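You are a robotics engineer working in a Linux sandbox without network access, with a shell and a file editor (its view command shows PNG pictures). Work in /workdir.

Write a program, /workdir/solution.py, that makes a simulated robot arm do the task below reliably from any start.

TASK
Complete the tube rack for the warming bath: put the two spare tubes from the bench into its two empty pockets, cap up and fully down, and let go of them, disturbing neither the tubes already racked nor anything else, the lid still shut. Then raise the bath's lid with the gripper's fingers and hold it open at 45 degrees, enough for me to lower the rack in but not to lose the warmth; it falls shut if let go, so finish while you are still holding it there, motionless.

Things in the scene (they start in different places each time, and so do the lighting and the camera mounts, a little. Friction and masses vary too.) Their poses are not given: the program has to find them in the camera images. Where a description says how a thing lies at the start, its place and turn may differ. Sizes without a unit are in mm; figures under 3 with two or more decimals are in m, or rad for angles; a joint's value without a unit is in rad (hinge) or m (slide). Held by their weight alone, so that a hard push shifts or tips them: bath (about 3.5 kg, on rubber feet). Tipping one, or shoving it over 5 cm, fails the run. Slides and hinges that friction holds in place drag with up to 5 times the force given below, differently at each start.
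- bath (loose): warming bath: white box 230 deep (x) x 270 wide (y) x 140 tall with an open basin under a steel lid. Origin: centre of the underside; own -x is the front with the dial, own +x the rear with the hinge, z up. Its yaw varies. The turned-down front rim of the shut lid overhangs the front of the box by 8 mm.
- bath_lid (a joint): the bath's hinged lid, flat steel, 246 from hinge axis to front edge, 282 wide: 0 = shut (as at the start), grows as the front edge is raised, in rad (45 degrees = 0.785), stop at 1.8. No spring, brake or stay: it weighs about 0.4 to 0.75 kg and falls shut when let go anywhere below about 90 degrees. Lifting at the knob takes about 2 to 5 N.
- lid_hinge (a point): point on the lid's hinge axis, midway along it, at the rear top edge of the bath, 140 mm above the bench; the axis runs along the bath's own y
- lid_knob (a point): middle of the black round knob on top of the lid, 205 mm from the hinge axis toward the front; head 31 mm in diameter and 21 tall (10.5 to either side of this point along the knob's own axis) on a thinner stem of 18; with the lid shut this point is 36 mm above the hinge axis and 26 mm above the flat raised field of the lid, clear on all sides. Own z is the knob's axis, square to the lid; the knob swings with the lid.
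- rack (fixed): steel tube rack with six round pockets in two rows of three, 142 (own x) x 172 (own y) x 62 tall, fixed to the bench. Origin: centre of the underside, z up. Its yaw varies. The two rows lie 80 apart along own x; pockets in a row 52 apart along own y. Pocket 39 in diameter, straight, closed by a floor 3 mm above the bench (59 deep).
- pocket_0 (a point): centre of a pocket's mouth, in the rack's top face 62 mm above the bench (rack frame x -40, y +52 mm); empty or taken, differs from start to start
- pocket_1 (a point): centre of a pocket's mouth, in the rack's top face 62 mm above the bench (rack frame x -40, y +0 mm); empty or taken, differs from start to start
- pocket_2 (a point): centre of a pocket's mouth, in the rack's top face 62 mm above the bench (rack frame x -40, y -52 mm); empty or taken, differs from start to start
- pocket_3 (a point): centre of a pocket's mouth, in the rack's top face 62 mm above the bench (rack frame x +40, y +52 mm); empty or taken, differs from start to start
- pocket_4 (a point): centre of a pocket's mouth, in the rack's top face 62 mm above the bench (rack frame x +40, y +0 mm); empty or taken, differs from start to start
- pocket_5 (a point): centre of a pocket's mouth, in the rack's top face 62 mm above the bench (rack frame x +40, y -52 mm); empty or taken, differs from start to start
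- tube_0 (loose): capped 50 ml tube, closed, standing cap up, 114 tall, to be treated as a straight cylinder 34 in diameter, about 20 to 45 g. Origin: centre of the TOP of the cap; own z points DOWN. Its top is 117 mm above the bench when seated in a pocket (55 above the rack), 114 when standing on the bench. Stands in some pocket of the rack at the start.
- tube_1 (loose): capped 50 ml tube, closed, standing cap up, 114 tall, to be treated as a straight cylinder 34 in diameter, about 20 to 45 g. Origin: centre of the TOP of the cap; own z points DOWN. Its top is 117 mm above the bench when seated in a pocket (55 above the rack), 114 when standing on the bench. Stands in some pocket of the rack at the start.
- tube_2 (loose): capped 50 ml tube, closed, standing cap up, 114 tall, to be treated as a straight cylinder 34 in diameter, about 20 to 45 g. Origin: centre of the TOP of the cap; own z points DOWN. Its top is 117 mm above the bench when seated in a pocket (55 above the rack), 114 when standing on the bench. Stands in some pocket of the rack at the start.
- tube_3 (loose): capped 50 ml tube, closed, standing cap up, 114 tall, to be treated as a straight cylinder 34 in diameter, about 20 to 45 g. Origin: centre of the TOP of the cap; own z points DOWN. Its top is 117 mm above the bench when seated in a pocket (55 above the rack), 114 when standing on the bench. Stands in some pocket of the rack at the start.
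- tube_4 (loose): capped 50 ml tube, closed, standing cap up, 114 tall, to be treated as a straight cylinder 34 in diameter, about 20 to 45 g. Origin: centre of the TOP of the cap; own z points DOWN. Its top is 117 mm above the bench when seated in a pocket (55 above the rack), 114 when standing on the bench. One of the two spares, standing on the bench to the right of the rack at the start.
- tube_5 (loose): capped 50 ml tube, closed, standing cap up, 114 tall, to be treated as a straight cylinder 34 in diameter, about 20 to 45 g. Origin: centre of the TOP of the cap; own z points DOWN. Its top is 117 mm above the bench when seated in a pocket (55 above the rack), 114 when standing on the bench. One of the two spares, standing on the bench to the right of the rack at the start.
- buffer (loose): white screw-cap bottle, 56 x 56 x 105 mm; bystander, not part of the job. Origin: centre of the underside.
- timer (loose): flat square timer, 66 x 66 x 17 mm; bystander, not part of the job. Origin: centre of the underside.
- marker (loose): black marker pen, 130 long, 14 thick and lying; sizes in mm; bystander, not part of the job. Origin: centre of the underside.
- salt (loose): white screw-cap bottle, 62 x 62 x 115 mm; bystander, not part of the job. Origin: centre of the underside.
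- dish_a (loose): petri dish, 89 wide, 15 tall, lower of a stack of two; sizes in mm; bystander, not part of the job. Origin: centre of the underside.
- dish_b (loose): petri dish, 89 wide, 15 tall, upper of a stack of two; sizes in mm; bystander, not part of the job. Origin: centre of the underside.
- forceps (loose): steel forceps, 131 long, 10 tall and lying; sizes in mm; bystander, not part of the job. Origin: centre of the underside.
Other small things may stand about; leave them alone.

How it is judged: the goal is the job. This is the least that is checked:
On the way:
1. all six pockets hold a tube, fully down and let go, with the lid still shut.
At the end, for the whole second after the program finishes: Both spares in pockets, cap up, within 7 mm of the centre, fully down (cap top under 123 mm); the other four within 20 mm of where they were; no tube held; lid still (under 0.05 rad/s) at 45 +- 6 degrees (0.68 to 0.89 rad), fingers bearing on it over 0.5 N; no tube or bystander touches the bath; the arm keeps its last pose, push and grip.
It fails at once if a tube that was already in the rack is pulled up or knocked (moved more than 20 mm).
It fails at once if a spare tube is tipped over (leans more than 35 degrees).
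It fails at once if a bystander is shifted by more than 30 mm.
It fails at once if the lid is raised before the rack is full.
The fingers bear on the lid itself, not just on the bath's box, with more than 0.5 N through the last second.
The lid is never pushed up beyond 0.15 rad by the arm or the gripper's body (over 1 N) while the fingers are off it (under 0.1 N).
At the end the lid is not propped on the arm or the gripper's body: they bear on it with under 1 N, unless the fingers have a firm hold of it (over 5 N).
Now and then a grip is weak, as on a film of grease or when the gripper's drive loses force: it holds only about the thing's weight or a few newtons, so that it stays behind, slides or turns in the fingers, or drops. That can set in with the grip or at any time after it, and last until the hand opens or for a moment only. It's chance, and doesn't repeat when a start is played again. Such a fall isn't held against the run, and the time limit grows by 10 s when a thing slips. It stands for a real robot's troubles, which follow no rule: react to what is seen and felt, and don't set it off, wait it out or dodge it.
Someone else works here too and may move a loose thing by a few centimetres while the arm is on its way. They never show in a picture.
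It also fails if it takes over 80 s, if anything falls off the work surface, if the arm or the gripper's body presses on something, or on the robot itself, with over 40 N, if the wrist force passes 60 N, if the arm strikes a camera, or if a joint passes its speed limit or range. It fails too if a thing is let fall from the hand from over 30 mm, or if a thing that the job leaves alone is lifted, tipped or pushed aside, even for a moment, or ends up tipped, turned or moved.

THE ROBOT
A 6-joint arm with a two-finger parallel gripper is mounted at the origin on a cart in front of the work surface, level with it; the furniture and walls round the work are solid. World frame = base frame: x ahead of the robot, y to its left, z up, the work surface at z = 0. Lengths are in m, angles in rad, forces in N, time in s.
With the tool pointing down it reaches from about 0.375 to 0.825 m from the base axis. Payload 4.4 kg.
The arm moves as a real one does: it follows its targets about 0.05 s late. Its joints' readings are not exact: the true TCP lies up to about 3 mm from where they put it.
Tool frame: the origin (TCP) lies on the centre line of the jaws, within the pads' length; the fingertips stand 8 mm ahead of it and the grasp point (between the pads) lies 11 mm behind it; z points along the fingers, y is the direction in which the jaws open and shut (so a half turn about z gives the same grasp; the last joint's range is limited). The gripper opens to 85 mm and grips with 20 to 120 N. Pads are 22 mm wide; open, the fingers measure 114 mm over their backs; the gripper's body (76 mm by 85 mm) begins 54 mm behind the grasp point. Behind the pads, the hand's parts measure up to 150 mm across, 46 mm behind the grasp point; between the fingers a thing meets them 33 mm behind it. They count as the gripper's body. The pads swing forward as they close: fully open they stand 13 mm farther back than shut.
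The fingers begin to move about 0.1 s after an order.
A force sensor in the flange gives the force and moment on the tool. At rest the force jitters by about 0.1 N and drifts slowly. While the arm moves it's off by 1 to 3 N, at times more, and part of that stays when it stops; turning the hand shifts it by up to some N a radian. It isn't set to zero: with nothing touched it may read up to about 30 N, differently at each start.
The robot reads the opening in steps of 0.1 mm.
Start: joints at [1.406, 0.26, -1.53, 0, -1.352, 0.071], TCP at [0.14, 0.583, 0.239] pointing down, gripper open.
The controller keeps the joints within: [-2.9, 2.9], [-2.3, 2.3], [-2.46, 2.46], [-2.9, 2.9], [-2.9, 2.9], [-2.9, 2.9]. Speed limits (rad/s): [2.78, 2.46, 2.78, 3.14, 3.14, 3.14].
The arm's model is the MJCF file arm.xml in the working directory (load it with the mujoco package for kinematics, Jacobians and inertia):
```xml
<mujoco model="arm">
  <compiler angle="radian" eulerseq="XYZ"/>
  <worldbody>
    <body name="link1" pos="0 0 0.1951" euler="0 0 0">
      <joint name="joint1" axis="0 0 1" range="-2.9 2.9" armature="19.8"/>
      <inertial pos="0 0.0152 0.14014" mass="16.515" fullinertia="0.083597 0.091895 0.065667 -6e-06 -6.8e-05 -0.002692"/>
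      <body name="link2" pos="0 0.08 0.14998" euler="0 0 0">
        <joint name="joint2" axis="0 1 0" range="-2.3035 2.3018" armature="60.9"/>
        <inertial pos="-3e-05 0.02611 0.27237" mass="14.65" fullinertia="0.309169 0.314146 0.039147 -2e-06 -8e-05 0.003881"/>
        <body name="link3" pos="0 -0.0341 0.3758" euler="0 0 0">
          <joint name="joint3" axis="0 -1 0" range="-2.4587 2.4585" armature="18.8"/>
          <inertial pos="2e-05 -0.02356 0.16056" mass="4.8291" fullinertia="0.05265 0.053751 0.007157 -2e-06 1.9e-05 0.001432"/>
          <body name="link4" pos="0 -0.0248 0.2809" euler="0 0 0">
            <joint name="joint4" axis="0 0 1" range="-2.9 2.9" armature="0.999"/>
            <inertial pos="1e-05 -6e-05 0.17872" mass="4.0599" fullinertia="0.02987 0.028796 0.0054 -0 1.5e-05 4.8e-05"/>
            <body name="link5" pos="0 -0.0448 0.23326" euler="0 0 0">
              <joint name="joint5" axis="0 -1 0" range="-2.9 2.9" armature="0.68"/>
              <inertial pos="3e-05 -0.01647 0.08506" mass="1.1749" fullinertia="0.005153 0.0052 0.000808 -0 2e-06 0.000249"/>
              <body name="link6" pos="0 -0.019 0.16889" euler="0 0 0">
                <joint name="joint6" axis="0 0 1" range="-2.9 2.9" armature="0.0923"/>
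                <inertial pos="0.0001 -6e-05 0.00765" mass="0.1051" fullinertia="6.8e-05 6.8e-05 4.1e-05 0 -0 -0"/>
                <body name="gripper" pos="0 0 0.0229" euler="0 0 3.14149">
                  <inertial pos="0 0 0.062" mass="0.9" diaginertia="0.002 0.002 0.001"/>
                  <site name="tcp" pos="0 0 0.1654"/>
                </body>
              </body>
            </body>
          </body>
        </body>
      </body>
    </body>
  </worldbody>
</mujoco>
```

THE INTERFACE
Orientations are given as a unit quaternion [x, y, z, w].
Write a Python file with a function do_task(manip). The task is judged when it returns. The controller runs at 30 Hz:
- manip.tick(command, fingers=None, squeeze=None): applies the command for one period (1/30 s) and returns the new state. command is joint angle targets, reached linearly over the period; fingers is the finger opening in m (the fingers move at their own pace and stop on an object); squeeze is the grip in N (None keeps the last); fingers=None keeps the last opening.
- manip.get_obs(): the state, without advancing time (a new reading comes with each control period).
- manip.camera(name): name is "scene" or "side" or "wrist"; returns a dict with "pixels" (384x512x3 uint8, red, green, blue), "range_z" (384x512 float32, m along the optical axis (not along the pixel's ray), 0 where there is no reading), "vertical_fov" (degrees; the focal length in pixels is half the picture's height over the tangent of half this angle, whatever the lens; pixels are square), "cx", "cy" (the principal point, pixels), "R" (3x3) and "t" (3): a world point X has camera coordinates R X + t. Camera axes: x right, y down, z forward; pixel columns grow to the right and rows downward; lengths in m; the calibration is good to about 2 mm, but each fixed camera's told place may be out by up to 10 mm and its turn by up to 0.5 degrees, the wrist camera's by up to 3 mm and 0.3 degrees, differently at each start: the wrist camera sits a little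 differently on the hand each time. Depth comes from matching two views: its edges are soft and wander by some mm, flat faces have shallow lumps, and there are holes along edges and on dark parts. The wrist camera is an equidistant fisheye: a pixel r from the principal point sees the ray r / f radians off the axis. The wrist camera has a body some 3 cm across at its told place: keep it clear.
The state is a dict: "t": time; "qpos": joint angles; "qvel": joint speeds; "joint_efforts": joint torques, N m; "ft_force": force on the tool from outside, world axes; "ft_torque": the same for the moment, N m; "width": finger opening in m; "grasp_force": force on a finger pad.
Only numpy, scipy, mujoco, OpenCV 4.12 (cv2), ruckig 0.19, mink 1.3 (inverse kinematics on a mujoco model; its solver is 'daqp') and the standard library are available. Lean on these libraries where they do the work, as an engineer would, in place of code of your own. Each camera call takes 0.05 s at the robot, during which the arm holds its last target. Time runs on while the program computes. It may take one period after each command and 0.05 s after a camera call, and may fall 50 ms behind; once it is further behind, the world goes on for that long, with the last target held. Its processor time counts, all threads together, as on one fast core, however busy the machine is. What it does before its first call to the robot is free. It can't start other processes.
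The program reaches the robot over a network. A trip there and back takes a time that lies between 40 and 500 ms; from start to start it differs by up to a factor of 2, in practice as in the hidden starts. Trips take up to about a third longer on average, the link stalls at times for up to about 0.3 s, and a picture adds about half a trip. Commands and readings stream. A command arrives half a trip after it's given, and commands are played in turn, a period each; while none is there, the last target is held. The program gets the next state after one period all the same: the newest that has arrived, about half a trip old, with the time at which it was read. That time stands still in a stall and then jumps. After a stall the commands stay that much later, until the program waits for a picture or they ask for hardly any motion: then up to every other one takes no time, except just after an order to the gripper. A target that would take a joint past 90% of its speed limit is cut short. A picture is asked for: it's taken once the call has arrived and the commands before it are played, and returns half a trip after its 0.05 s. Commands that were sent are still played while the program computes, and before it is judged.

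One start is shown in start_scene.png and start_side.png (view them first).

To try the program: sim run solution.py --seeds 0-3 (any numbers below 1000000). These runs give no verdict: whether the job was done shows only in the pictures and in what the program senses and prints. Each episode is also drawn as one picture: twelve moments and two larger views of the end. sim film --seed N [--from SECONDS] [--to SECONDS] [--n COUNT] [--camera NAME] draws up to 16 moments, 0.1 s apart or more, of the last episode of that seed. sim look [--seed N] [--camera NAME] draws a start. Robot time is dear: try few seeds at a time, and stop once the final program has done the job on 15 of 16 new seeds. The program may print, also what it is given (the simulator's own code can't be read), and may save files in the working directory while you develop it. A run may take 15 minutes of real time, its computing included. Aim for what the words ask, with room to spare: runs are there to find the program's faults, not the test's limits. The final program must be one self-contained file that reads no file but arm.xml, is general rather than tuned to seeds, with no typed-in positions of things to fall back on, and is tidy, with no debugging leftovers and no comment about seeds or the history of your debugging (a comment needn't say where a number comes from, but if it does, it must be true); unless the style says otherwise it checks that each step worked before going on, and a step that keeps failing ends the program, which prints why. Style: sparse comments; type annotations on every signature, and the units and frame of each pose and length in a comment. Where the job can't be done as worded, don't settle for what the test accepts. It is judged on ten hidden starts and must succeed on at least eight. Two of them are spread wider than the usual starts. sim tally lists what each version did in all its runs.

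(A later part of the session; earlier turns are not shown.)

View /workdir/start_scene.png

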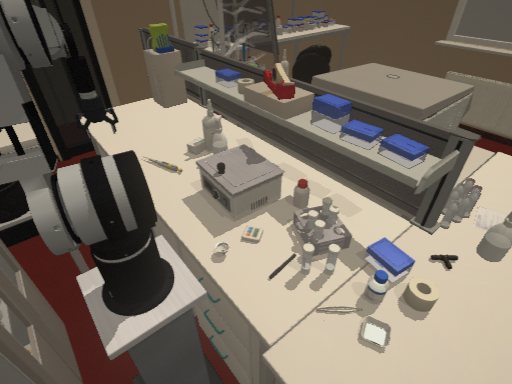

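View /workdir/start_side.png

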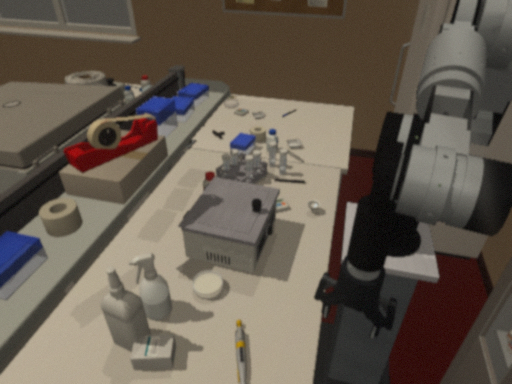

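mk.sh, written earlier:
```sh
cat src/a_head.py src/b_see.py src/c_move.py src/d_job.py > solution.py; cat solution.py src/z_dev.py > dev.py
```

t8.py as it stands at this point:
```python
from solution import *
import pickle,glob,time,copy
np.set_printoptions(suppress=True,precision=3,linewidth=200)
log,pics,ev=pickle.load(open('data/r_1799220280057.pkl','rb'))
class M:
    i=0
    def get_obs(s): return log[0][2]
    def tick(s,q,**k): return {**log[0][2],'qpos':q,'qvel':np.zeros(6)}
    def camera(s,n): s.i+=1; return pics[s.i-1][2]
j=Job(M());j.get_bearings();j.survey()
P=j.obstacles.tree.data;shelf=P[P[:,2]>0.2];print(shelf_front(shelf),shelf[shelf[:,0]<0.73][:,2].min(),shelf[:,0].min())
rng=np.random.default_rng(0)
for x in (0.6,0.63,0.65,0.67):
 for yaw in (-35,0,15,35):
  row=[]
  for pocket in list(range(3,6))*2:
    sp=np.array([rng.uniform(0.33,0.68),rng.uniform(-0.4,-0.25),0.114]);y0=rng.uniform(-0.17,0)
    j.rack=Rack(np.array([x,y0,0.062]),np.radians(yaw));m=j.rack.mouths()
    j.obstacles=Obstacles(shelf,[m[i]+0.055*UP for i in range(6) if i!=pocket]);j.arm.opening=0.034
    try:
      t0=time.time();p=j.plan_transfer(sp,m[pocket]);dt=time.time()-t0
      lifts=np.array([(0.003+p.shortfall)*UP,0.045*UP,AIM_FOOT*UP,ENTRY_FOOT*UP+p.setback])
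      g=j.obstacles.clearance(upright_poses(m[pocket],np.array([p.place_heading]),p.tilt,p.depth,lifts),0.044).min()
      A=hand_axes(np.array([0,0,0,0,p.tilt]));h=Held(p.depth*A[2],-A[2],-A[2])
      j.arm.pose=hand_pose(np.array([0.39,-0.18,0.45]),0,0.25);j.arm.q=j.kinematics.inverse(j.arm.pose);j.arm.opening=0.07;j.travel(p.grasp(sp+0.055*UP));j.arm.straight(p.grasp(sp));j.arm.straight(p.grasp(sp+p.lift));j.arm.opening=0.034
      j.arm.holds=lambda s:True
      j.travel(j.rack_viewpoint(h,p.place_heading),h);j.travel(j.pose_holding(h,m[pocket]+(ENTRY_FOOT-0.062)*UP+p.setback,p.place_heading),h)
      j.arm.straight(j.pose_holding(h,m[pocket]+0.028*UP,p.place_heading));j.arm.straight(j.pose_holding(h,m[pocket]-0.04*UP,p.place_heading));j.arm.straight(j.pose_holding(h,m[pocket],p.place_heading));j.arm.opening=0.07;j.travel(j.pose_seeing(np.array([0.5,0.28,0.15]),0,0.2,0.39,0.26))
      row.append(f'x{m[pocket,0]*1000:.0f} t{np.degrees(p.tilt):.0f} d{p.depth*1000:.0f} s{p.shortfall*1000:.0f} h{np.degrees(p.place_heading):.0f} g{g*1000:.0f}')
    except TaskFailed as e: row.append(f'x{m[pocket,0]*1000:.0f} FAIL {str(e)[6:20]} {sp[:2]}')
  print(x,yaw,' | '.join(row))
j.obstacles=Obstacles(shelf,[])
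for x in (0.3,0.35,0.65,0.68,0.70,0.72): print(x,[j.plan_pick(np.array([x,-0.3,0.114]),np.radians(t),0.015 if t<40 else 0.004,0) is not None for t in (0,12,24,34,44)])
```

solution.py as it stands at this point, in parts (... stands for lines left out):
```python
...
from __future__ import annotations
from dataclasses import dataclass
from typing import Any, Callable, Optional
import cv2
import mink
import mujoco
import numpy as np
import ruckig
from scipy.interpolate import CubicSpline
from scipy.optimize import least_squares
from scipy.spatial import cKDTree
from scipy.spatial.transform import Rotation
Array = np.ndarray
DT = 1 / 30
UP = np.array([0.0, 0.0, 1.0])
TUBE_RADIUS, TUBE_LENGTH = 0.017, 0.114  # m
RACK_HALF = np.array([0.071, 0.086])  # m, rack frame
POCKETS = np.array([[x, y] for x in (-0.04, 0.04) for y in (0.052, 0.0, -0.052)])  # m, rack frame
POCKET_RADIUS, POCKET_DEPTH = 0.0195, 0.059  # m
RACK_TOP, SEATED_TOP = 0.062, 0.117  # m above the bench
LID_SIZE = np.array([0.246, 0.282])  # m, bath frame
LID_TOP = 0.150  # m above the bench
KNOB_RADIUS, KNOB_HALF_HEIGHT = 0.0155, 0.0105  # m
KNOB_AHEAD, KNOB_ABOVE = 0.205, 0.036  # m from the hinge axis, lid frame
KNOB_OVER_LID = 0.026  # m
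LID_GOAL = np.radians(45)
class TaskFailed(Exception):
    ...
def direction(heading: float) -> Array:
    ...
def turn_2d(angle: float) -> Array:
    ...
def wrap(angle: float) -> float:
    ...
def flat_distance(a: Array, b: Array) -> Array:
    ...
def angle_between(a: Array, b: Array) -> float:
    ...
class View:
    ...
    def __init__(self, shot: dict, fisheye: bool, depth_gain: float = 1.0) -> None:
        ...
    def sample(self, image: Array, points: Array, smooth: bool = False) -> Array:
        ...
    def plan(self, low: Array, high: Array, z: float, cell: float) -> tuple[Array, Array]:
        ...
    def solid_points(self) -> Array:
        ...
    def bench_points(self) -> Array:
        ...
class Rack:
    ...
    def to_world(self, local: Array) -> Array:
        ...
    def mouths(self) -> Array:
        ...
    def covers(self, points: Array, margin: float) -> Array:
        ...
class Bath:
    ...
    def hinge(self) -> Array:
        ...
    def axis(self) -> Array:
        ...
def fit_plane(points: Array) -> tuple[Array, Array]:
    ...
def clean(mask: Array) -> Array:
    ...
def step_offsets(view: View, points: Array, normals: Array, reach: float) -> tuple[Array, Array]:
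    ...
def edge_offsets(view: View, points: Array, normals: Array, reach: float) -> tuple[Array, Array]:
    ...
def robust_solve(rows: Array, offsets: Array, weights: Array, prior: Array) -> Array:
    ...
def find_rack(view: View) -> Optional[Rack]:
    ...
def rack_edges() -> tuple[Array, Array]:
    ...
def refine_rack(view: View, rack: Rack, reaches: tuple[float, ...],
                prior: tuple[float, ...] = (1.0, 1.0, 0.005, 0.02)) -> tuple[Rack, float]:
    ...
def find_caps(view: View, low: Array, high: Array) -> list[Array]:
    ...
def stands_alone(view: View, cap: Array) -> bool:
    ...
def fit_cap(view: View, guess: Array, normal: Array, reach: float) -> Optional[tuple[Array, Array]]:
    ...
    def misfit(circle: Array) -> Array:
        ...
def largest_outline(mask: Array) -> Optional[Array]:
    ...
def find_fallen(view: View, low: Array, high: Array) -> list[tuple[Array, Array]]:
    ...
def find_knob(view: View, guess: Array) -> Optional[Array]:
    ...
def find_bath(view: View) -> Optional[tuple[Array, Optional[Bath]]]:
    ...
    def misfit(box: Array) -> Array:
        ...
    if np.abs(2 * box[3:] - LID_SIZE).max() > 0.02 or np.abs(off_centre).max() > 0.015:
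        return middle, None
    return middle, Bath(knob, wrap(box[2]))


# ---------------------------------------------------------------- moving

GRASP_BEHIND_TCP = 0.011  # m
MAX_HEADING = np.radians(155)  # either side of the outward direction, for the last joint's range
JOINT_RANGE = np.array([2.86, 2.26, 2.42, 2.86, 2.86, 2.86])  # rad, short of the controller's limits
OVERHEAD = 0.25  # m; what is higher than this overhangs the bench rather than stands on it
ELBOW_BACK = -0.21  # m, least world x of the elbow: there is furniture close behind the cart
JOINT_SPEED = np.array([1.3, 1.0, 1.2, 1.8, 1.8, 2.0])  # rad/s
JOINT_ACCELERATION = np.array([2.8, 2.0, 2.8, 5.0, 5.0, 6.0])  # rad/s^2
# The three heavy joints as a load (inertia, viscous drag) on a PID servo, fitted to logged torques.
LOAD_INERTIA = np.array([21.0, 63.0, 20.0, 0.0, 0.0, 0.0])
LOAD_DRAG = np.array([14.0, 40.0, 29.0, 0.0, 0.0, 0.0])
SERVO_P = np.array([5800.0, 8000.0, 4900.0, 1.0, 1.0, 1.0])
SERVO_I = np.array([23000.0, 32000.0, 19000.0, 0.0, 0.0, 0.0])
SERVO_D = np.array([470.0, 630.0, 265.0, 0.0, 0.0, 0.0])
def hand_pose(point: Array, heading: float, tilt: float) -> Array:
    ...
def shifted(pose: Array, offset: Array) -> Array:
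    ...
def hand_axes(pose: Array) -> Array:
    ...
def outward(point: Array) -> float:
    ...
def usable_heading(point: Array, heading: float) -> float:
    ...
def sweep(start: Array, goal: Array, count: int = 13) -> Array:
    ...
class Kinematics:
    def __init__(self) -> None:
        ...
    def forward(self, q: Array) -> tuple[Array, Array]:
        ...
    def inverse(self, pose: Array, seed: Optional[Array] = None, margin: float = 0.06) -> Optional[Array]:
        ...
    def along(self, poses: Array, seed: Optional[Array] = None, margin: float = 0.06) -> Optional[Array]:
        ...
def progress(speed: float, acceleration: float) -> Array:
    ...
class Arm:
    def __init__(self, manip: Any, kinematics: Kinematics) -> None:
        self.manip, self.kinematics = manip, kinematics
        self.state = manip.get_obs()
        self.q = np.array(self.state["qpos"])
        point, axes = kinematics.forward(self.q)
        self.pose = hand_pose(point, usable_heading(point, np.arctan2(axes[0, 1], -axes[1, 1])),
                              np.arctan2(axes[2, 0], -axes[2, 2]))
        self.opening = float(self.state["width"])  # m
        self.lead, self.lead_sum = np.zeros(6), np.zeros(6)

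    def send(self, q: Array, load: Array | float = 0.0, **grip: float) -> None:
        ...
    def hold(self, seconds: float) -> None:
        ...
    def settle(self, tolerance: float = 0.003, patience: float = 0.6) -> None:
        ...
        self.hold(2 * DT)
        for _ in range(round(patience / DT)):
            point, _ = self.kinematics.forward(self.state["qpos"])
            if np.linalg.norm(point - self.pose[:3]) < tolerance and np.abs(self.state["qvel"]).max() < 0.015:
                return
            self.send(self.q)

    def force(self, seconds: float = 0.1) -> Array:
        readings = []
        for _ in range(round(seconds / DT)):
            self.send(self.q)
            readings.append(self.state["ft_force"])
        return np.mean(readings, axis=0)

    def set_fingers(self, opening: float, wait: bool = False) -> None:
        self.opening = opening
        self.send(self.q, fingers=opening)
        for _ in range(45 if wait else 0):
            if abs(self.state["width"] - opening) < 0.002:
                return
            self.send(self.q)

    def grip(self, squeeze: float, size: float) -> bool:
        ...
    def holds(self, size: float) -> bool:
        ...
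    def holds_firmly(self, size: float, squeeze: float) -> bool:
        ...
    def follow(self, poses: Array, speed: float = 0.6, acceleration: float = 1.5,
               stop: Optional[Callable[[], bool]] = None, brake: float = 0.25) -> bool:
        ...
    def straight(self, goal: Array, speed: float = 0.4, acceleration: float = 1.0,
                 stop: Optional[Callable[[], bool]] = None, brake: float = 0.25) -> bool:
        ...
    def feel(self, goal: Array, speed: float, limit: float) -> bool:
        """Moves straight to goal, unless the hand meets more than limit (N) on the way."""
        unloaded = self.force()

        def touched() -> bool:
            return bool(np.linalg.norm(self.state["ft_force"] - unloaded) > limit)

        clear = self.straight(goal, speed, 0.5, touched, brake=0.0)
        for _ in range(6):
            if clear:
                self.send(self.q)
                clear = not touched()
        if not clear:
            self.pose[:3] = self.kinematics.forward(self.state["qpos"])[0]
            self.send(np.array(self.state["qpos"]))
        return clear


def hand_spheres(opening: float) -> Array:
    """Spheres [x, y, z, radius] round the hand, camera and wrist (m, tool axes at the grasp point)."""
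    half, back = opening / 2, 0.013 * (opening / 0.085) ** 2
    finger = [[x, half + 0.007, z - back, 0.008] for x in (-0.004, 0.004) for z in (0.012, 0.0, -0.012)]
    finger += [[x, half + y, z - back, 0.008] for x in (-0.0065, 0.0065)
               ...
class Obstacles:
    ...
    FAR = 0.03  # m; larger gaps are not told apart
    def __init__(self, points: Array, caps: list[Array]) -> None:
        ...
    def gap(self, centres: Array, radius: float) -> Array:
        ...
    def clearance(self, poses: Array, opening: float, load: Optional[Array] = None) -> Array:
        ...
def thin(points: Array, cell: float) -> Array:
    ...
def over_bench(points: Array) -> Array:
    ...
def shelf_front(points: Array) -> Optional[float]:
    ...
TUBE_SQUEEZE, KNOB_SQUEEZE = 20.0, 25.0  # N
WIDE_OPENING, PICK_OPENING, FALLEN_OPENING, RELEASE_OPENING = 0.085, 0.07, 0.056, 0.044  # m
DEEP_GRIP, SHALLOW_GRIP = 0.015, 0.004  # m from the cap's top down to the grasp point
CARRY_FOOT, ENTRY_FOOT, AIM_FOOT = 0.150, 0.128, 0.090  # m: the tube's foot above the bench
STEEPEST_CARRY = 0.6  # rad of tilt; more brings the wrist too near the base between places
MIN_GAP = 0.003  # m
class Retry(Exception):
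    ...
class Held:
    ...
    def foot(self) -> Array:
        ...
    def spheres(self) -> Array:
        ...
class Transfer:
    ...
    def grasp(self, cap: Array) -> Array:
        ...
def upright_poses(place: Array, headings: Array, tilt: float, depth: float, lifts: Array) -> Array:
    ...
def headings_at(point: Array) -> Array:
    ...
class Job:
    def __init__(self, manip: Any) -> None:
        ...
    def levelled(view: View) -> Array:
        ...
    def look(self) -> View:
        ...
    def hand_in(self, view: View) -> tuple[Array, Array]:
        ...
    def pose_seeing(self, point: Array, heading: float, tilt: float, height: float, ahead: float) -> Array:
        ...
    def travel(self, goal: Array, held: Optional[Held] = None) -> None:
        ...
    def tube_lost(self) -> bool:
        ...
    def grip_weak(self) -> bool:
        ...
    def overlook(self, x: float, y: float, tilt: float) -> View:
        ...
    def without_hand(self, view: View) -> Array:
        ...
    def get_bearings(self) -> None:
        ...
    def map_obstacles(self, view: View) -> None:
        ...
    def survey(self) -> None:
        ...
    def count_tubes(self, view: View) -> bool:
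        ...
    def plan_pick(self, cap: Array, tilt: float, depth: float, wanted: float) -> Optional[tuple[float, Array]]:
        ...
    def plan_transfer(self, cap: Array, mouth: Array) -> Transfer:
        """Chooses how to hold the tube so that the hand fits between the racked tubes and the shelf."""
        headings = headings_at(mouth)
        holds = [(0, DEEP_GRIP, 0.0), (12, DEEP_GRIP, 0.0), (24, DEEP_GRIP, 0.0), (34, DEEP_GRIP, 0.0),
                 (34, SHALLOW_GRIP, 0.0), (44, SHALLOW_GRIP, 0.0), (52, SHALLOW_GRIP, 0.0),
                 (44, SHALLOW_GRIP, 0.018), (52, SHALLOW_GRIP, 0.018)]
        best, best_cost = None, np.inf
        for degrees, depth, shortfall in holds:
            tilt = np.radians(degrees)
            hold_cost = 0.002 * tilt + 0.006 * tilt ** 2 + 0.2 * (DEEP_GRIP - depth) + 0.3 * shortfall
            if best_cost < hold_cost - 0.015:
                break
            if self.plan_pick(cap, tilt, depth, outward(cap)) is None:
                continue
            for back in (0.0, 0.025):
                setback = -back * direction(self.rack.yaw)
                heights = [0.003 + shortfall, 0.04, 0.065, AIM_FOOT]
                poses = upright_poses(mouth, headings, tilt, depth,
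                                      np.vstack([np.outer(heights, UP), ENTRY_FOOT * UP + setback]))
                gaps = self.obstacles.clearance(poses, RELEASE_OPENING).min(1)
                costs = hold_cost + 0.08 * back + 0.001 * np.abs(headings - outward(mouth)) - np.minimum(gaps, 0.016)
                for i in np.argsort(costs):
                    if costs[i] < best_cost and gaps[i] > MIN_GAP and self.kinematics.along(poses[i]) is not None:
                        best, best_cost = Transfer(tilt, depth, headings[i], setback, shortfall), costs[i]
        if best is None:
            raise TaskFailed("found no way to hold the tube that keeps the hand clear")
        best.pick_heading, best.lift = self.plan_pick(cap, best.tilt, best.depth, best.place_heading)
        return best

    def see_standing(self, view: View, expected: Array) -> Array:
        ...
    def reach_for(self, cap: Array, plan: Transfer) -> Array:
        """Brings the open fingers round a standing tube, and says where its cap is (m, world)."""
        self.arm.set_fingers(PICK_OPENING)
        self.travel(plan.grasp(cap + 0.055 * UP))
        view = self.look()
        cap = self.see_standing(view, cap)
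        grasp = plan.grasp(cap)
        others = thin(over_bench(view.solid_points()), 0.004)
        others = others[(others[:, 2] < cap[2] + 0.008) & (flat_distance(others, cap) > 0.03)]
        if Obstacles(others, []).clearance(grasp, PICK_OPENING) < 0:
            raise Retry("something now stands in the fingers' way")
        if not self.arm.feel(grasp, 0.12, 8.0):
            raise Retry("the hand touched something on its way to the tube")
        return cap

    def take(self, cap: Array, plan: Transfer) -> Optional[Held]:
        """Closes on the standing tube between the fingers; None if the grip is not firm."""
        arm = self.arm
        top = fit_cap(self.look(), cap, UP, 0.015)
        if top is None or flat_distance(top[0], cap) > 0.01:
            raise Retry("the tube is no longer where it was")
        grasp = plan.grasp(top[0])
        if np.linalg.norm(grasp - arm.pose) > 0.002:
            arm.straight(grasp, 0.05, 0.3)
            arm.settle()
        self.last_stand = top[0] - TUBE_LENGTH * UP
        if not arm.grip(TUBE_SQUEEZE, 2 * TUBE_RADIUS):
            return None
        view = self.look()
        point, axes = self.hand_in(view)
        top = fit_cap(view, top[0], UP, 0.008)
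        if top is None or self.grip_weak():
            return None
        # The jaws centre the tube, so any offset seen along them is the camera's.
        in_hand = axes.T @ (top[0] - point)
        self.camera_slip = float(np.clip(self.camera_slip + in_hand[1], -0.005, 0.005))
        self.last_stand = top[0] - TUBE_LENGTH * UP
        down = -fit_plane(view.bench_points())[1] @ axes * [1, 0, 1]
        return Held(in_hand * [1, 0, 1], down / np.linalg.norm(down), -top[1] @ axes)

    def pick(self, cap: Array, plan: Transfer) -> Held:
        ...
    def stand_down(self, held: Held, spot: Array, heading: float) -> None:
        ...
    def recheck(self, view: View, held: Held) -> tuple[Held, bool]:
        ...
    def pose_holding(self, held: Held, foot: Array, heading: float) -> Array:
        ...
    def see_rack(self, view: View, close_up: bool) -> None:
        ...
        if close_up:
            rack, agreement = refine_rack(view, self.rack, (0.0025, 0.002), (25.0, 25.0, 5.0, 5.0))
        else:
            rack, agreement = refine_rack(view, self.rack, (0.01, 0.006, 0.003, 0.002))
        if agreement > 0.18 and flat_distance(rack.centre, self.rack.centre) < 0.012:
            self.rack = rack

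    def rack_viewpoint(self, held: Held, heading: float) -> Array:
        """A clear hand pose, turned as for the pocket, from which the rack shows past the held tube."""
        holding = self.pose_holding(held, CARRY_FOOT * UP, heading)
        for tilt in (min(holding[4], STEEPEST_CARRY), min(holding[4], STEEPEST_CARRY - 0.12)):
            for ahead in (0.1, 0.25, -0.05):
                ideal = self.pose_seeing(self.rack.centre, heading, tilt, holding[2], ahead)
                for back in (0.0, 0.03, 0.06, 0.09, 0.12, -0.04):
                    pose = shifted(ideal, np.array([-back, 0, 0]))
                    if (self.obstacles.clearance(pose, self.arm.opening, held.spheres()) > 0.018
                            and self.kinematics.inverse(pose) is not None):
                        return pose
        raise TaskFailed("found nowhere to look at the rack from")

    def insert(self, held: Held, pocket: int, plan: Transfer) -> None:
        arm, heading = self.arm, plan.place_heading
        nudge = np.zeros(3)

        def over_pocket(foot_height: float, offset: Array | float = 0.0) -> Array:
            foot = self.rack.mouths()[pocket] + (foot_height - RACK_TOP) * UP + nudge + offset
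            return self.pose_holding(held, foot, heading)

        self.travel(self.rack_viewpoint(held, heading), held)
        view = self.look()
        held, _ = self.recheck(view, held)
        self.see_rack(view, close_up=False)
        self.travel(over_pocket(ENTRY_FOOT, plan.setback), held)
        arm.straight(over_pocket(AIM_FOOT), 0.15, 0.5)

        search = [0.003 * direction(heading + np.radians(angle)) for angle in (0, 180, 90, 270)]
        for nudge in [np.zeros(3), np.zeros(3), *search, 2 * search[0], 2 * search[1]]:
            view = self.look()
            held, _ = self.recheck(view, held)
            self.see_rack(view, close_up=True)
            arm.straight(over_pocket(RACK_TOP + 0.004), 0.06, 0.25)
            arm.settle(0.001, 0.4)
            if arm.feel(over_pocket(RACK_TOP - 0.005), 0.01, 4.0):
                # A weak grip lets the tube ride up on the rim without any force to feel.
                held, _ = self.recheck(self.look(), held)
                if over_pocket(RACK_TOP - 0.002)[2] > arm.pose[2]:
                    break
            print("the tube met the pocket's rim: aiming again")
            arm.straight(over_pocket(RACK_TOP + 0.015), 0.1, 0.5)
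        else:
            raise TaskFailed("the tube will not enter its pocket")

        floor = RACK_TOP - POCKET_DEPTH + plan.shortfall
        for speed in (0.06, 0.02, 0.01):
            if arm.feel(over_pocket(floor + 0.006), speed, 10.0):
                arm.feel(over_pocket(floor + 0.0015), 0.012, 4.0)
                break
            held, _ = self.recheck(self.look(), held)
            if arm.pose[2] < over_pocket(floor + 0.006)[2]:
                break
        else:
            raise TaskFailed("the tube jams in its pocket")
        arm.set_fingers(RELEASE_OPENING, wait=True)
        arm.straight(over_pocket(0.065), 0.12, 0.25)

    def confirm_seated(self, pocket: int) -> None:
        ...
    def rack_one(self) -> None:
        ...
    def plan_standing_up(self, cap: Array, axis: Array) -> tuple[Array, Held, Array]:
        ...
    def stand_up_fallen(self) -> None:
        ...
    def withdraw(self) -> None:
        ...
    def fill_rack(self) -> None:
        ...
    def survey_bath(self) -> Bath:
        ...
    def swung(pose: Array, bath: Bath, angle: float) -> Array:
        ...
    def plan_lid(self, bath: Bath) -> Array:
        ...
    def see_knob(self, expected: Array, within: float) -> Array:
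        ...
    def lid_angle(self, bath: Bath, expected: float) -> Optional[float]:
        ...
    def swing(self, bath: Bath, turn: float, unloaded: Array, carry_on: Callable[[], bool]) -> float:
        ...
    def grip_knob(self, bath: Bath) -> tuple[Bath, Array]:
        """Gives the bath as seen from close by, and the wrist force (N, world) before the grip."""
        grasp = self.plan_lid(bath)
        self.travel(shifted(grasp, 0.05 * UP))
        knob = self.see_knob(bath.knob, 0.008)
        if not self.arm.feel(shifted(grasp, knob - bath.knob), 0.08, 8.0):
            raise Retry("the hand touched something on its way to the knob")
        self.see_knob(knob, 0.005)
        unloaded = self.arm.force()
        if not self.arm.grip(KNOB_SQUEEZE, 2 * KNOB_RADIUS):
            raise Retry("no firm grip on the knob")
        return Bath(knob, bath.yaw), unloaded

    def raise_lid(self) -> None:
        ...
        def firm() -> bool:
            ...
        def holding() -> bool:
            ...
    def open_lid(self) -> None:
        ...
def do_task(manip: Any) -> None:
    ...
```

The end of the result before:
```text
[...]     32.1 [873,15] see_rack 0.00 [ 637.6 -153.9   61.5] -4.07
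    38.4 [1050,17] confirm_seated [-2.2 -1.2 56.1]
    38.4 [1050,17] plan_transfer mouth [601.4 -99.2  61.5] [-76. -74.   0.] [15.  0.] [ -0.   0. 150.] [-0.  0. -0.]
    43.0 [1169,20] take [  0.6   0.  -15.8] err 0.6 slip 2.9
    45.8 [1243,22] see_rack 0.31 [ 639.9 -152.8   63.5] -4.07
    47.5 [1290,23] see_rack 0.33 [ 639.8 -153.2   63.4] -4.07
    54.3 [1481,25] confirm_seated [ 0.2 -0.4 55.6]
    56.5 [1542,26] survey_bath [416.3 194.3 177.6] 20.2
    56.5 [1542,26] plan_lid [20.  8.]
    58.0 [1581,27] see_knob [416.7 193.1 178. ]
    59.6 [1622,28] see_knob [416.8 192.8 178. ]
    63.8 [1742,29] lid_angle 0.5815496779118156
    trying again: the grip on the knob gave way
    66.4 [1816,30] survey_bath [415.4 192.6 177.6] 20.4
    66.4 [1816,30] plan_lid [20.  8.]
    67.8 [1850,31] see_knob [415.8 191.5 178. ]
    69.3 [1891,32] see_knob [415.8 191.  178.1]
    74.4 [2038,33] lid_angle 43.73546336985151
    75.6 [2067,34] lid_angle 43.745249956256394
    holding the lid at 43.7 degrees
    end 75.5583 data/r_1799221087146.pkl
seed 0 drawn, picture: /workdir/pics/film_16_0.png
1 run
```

```bash
cd /workdir; cat > t12.py <<'E'
from solution import *
import pickle,glob
np.set_printoptions(suppress=True,precision=2,linewidth=200)
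K=Kinematics()
for fn,ks,dep in (('data/r_1799221087146.pkl',(508,598,679,753,848),0.004),('data/r_1799219981965.pkl',(1199,),0.015)):
 log,pics,ev=pickle.load(open(fn,'rb'))
 for k in ks:
  F0=np.mean([l[2]['ft_force'] for l in log[k-22:k-12]],0);M0=np.mean([l[2]['ft_torque'] for l in log[k-22:k-12]],0)
  for i in range(k-3,k+2):
    o=log[i][2];F=o['ft_force']-F0;M=o['ft_torque']-M0
    if F[2]<3: continue
    p,A=K.forward(o['qpos']);foot=p-(0.114-dep)*UP;out=[]
    for org in (p-A[:,2]*(0.1654-0.011),p+A[:,2]*0.011):
      m=M+np.cross(org-foot,F);out.append(np.array([-m[1],m[0]])/F[2]*1000)
    print(k,i,F,M,out)
E
python t12.py
```

```text
508 506 [ 0.17 -0.75  5.58] [-0.72 -0.58 -0.03] [array([22.24, -4.86]), array([ 105.21, -121.5 ])]
508 507 [-1.49 -2.06 18.91] [-2.33 -1.59 -0.3 ] [array([25.9 , -4.65]), array([  97.74, -118.81])]
508 508 [-2.03 -2.4  25.53] [-3.19 -2.08 -0.46] [array([23.11, -9.59]), array([  94.93, -122.28])]
508 509 [-2.63 -2.92 28.74] [-3.63 -2.32 -0.54] [array([24.68, -9.14]), array([  95.34, -122.65])]
598 596 [ 0.49 -1.66 14.11] [-1.76 -1.37 -0.14] [array([15.3 , -4.17]), array([  98.76, -119.16])]
598 597 [-1.05 -2.89 27.78] [-3.45 -2.37 -0.44] [array([18.51, -6.62]), array([  94.68, -120.27])]
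598 598 [-1.86 -4.02 34.09] [-4.27 -2.82 -0.62] [array([19.23, -4.88]), array([  93.74, -119.97])]
598 599 [-2.39 -4.23 37.26] [-4.66 -3.06 -0.67] [array([20.48, -5.44]), array([  94.09, -120.12])]
679 677 [-1.5   0.08 12.5 ] [-1.33 -0.92 -0.15] [array([ 23.78, -11.6 ]), array([  91.61, -113.99])]
679 678 [-3.41 -0.14 21.15] [-2.4  -1.48 -0.37] [array([ 28.47, -15.93]), array([  92.17, -119.69])]
679 679 [-4.35 -0.17 25.73] [-2.93 -1.75 -0.5 ] [array([ 27.7 , -16.46]), array([  90.68, -120.22])]
679 680 [-5.1  -0.03 27.42] [-3.18 -1.82 -0.56] [array([ 29.54, -19.33]), array([  90.85, -122.56])]
753 751 [ 0.66 -1.25 11.99] [-1.46 -1.17  0.04] [array([12.03, -3.94]), array([  97.41, -117.7 ])]
753 752 [ 0.63 -2.44 18.07] [-2.28 -1.67 -0.05] [array([10.59, -2.13]), array([  94.03, -119.02])]
753 753 [ 0.37 -3.19 21.96] [-2.89 -1.97 -0.16] [array([11.49, -5.52]), array([  93.17, -123.47])]
753 754 [-0.08 -3.85 25.16] [-3.34 -2.14 -0.25] [array([11.16, -5.01]), array([  90.84, -123.77])]
848 846 [ 0.02 -0.67  9.35] [-1.21 -0.91 -0.09] [array([ 21.9 , -19.01]), array([ 102.31, -129.32])]
848 847 [-2.13 -1.02 27.33] [-3.28 -2.24 -0.39] [array([ 22.99, -16.12]), array([  95.28, -122.96])]
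848 848 [-3.54 -1.7  35.51] [-4.23 -2.71 -0.59] [array([ 21.8 , -13.02]), array([  91.98, -120.98])]
848 849 [-4.66 -1.81 38.72] [-4.6  -2.88 -0.72] [array([ 24.  , -12.92]), array([  92.14, -120.81])]
1199 1197 [-0.73 -1.8   7.88] [-0.25  0.07 -0.  ] [array([14.56, 26.55]), array([ -0.68, -11.24])]
1199 1198 [-1.26 -3.55 14.57] [-0.51  0.2  -0.  ] [array([ 8.18, 26.83]), array([ -6.07, -13.52])]
```

```bash
cd /workdir; python - <<'E'
def between(a,b,new):
    global s
    i=s.index(a);j=s.index(b,i);s=s[:i]+new+s[j:]
s=open('src/c_move.py').read()
s=s.replace('GRASP_BEHIND_TCP = 0.011  # m\n','GRASP_BEHIND_TCP, FLANGE_BEHIND_TCP = 0.011, 0.1654  # m\n')
between('    def force(','    def set_fingers','''    def wrench(self) -> Array:
        """Force (N) and moment about the flange (N m), in world axes."""
        return np.r_[self.state["ft_force"], self.state["ft_torque"]]

    def resting_wrench(self) -> Array:
        readings = []
        for _ in range(3):
            self.send(self.q)
            readings.append(self.wrench())
        return np.mean(readings, axis=0)

''')
s=s.replace('''        unloaded = self.force()

        def touched() -> bool:
            return bool(np.linalg.norm(self.state["ft_force"] - unloaded) > limit)
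''','''        unloaded = self.resting_wrench()

        def touched() -> bool:
            self.touch = self.wrench() - unloaded
            return bool(np.linalg.norm(self.touch[:3]) > limit)
''').replace('''        self.lead, self.lead_sum = np.zeros(6), np.zeros(6)
''','''        self.lead, self.lead_sum = np.zeros(6), np.zeros(6)
        self.touch = np.zeros(6)  # the wrench that ended the latest feel()
''').replace('''        return clear
''','''        return clear

    def touched_side(self, point: Array) -> Array:
        """The level direction from a point (m, world) in which the latest touch pushed up on the hand."""
        flange = self.pose[:3] - (FLANGE_BEHIND_TCP - GRASP_BEHIND_TCP) * hand_axes(self.pose)[:, 2]
        side = np.cross(UP, self.touch[3:] + np.cross(flange - point, self.touch[:3]))
        return side / (np.linalg.norm(side) + 1e-9)
''')
open('src/c_move.py','w').write(s)
s=open('src/d_job.py').read()
s=s.replace('self.arm.force()','self.arm.resting_wrench()[:3]')
between('        search = [','            view = self.look()','''        for _ in range(7):
''')
between('            arm.straight(over_pocket(RACK_TOP + 0.004)','            print("the tube met','''            arm.straight(over_pocket(RACK_TOP + 0.003), 0.06, 0.25)
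            arm.settle(0.001, 0.4)
            if arm.feel(over_pocket(RACK_TOP - 0.0035), 0.006, 4.0):
                # A weak grip lets the tube ride up on the rim without any force to feel.
                held, _ = self.recheck(self.look(), held)
                if over_pocket(RACK_TOP - 0.0015)[2] > arm.pose[2]:
                    break
                nudge = 0.002 * direction(heading + 2.1 * attempt)
            else:
                nudge = nudge - 0.0022 * arm.touched_side(self.rack.mouths()[pocket] + nudge)
''')
s=s.replace('        for _ in range(7):\n','        for attempt in range(7):\n')
between('    def rack_viewpoint','                for back in (0.0, 0.03','''    def rack_viewpoint(self, held: Held, pocket: int, heading: float) -> Array:
        """A clear hand pose, turned as for the pocket, from which the rack shows past the held tube."""
        holding = self.pose_holding(held, CARRY_FOOT * UP, heading)
        target = (self.rack.centre + self.rack.mouths()[pocket]) / 2
        for tilt in np.minimum(holding[4], [np.inf, STEEPEST_CARRY, STEEPEST_CARRY - 0.12]):
            for ahead in (0.1 - 0.1 * tilt, 0.2, -0.05):
                ideal = self.pose_seeing(target, heading, tilt, holding[2], ahead)
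''')
s=s.replace('self.rack_viewpoint(held, heading)','self.rack_viewpoint(held, pocket, heading)')
open('src/d_job.py','w').write(s)
E
sh mk.sh; sed -i 's/rack_viewpoint(h,p/rack_viewpoint(h,pocket,p/' t8.py; python t8.py | grep FAIL; python - <<'E'
s=open('solution.py').read()
s=s.replace("        best, best_cost = None, np.inf\n","        best, best_cost = None, np.inf\n        if mouth[0]>0.65: holds=holds[-1:]\n").replace("        nudge = np.zeros(3)\n","        nudge = np.zeros(3) if plan.tilt>0.5 else np.array([-0.003,0.0035,0])\n")
open('force.py','w').write(s+open('src/z_dev.py').read())
E
sim run force.py --seeds 0
```

```text
seed 0: ran (63.3 s, 0.17 s of it while the program computed)
  peaks (forces smoothed over 0.04 s; joint_speed as a share of its limit): {'wrist_N': 25.01, 'joint_speed': 0.56}
  printed:
    4.9 [126,4] survey rack [ 636.5 -153.9   63.1] -4.0 racked [1, 2, 3, 4] spares [[495.3, -255.3, 115.3], [401.5, -350.6, 114.6]] gain 1.0094
    4.9 [126,4] plan_transfer mouth [ 672.9 -208.5   63.1] [-72. -52.  52.] [ 4. 18.] [ -0.   0. 150.] [-24.9   1.7  -0. ]
    11.0 [286,7] take [ 4.6  0.  -2. ] err 1.0 slip 3.0
    13.9 [361,9] see_rack 0.33 [ 637.4 -154.6   61.6] -4.15
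    17.5 [463,10] see_rack 0.00 [ 637.4 -154.6   61.6] -4.15
    19.5 [518,10] feel TOUCH at [ 672.5 -208.6  171. ]
    the tube met the pocket's rim: aiming again
    20.3 [543,11] see_rack 0.00 [ 637.4 -154.6   61.6] -4.15
    22.7 [608,11] feel TOUCH at [ 671.1 -208.7  171.1]
    the tube met the pocket's rim: aiming again
    23.4 [631,12] see_rack 0.00 [ 637.4 -154.6   61.6] -4.15
    30.4 [827,14] confirm_seated [ 1.7  0.2 56. ]
    30.4 [827,14] plan_transfer mouth [601.2 -99.8  61.6] [-76. -74.   0.] [15.  0.] [ -0.   0. 150.] [-0.  0. -0.]
    35.0 [946,17] take [  0.4  -0.  -15.7] err 0.3 slip 2.8
    37.8 [1021,19] see_rack 0.35 [ 639.9 -153.6   63.5] -4.06
    39.6 [1068,20] see_rack 0.37 [ 639.8 -153.3   63.3] -4.06
    42.4 [1146,21] recheck [  2.   -0.1 -19.6] True F 24
    the tube met the pocket's rim: aiming again
    43.3 [1169,22] see_rack 0.33 [ 639.7 -153.5   63.2] -4.05
    50.2 [1363,24] confirm_seated [ 0.2 -1.8 55.8]
    52.5 [1428,25] survey_bath [416.1 194.  177.6] 20.3
    52.5 [1428,25] plan_lid [20.  8.]
    54.0 [1463,26] see_knob [416.7 193.  178.1]
    55.5 [1504,27] see_knob [416.9 192.7 178. ]
    59.9 [1631,27] swing 0.7853981633974483
    60.6 [1651,28] lid_angle 43.753534743924476
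    61.7 [1680,29] lid_angle 43.736741189587576
    holding the lid at 43.7 degrees
    end 61.7083 data/r_1799221266362.pkl
seed 0 drawn, picture: /workdir/pics/film_17_0.png
1 run
```

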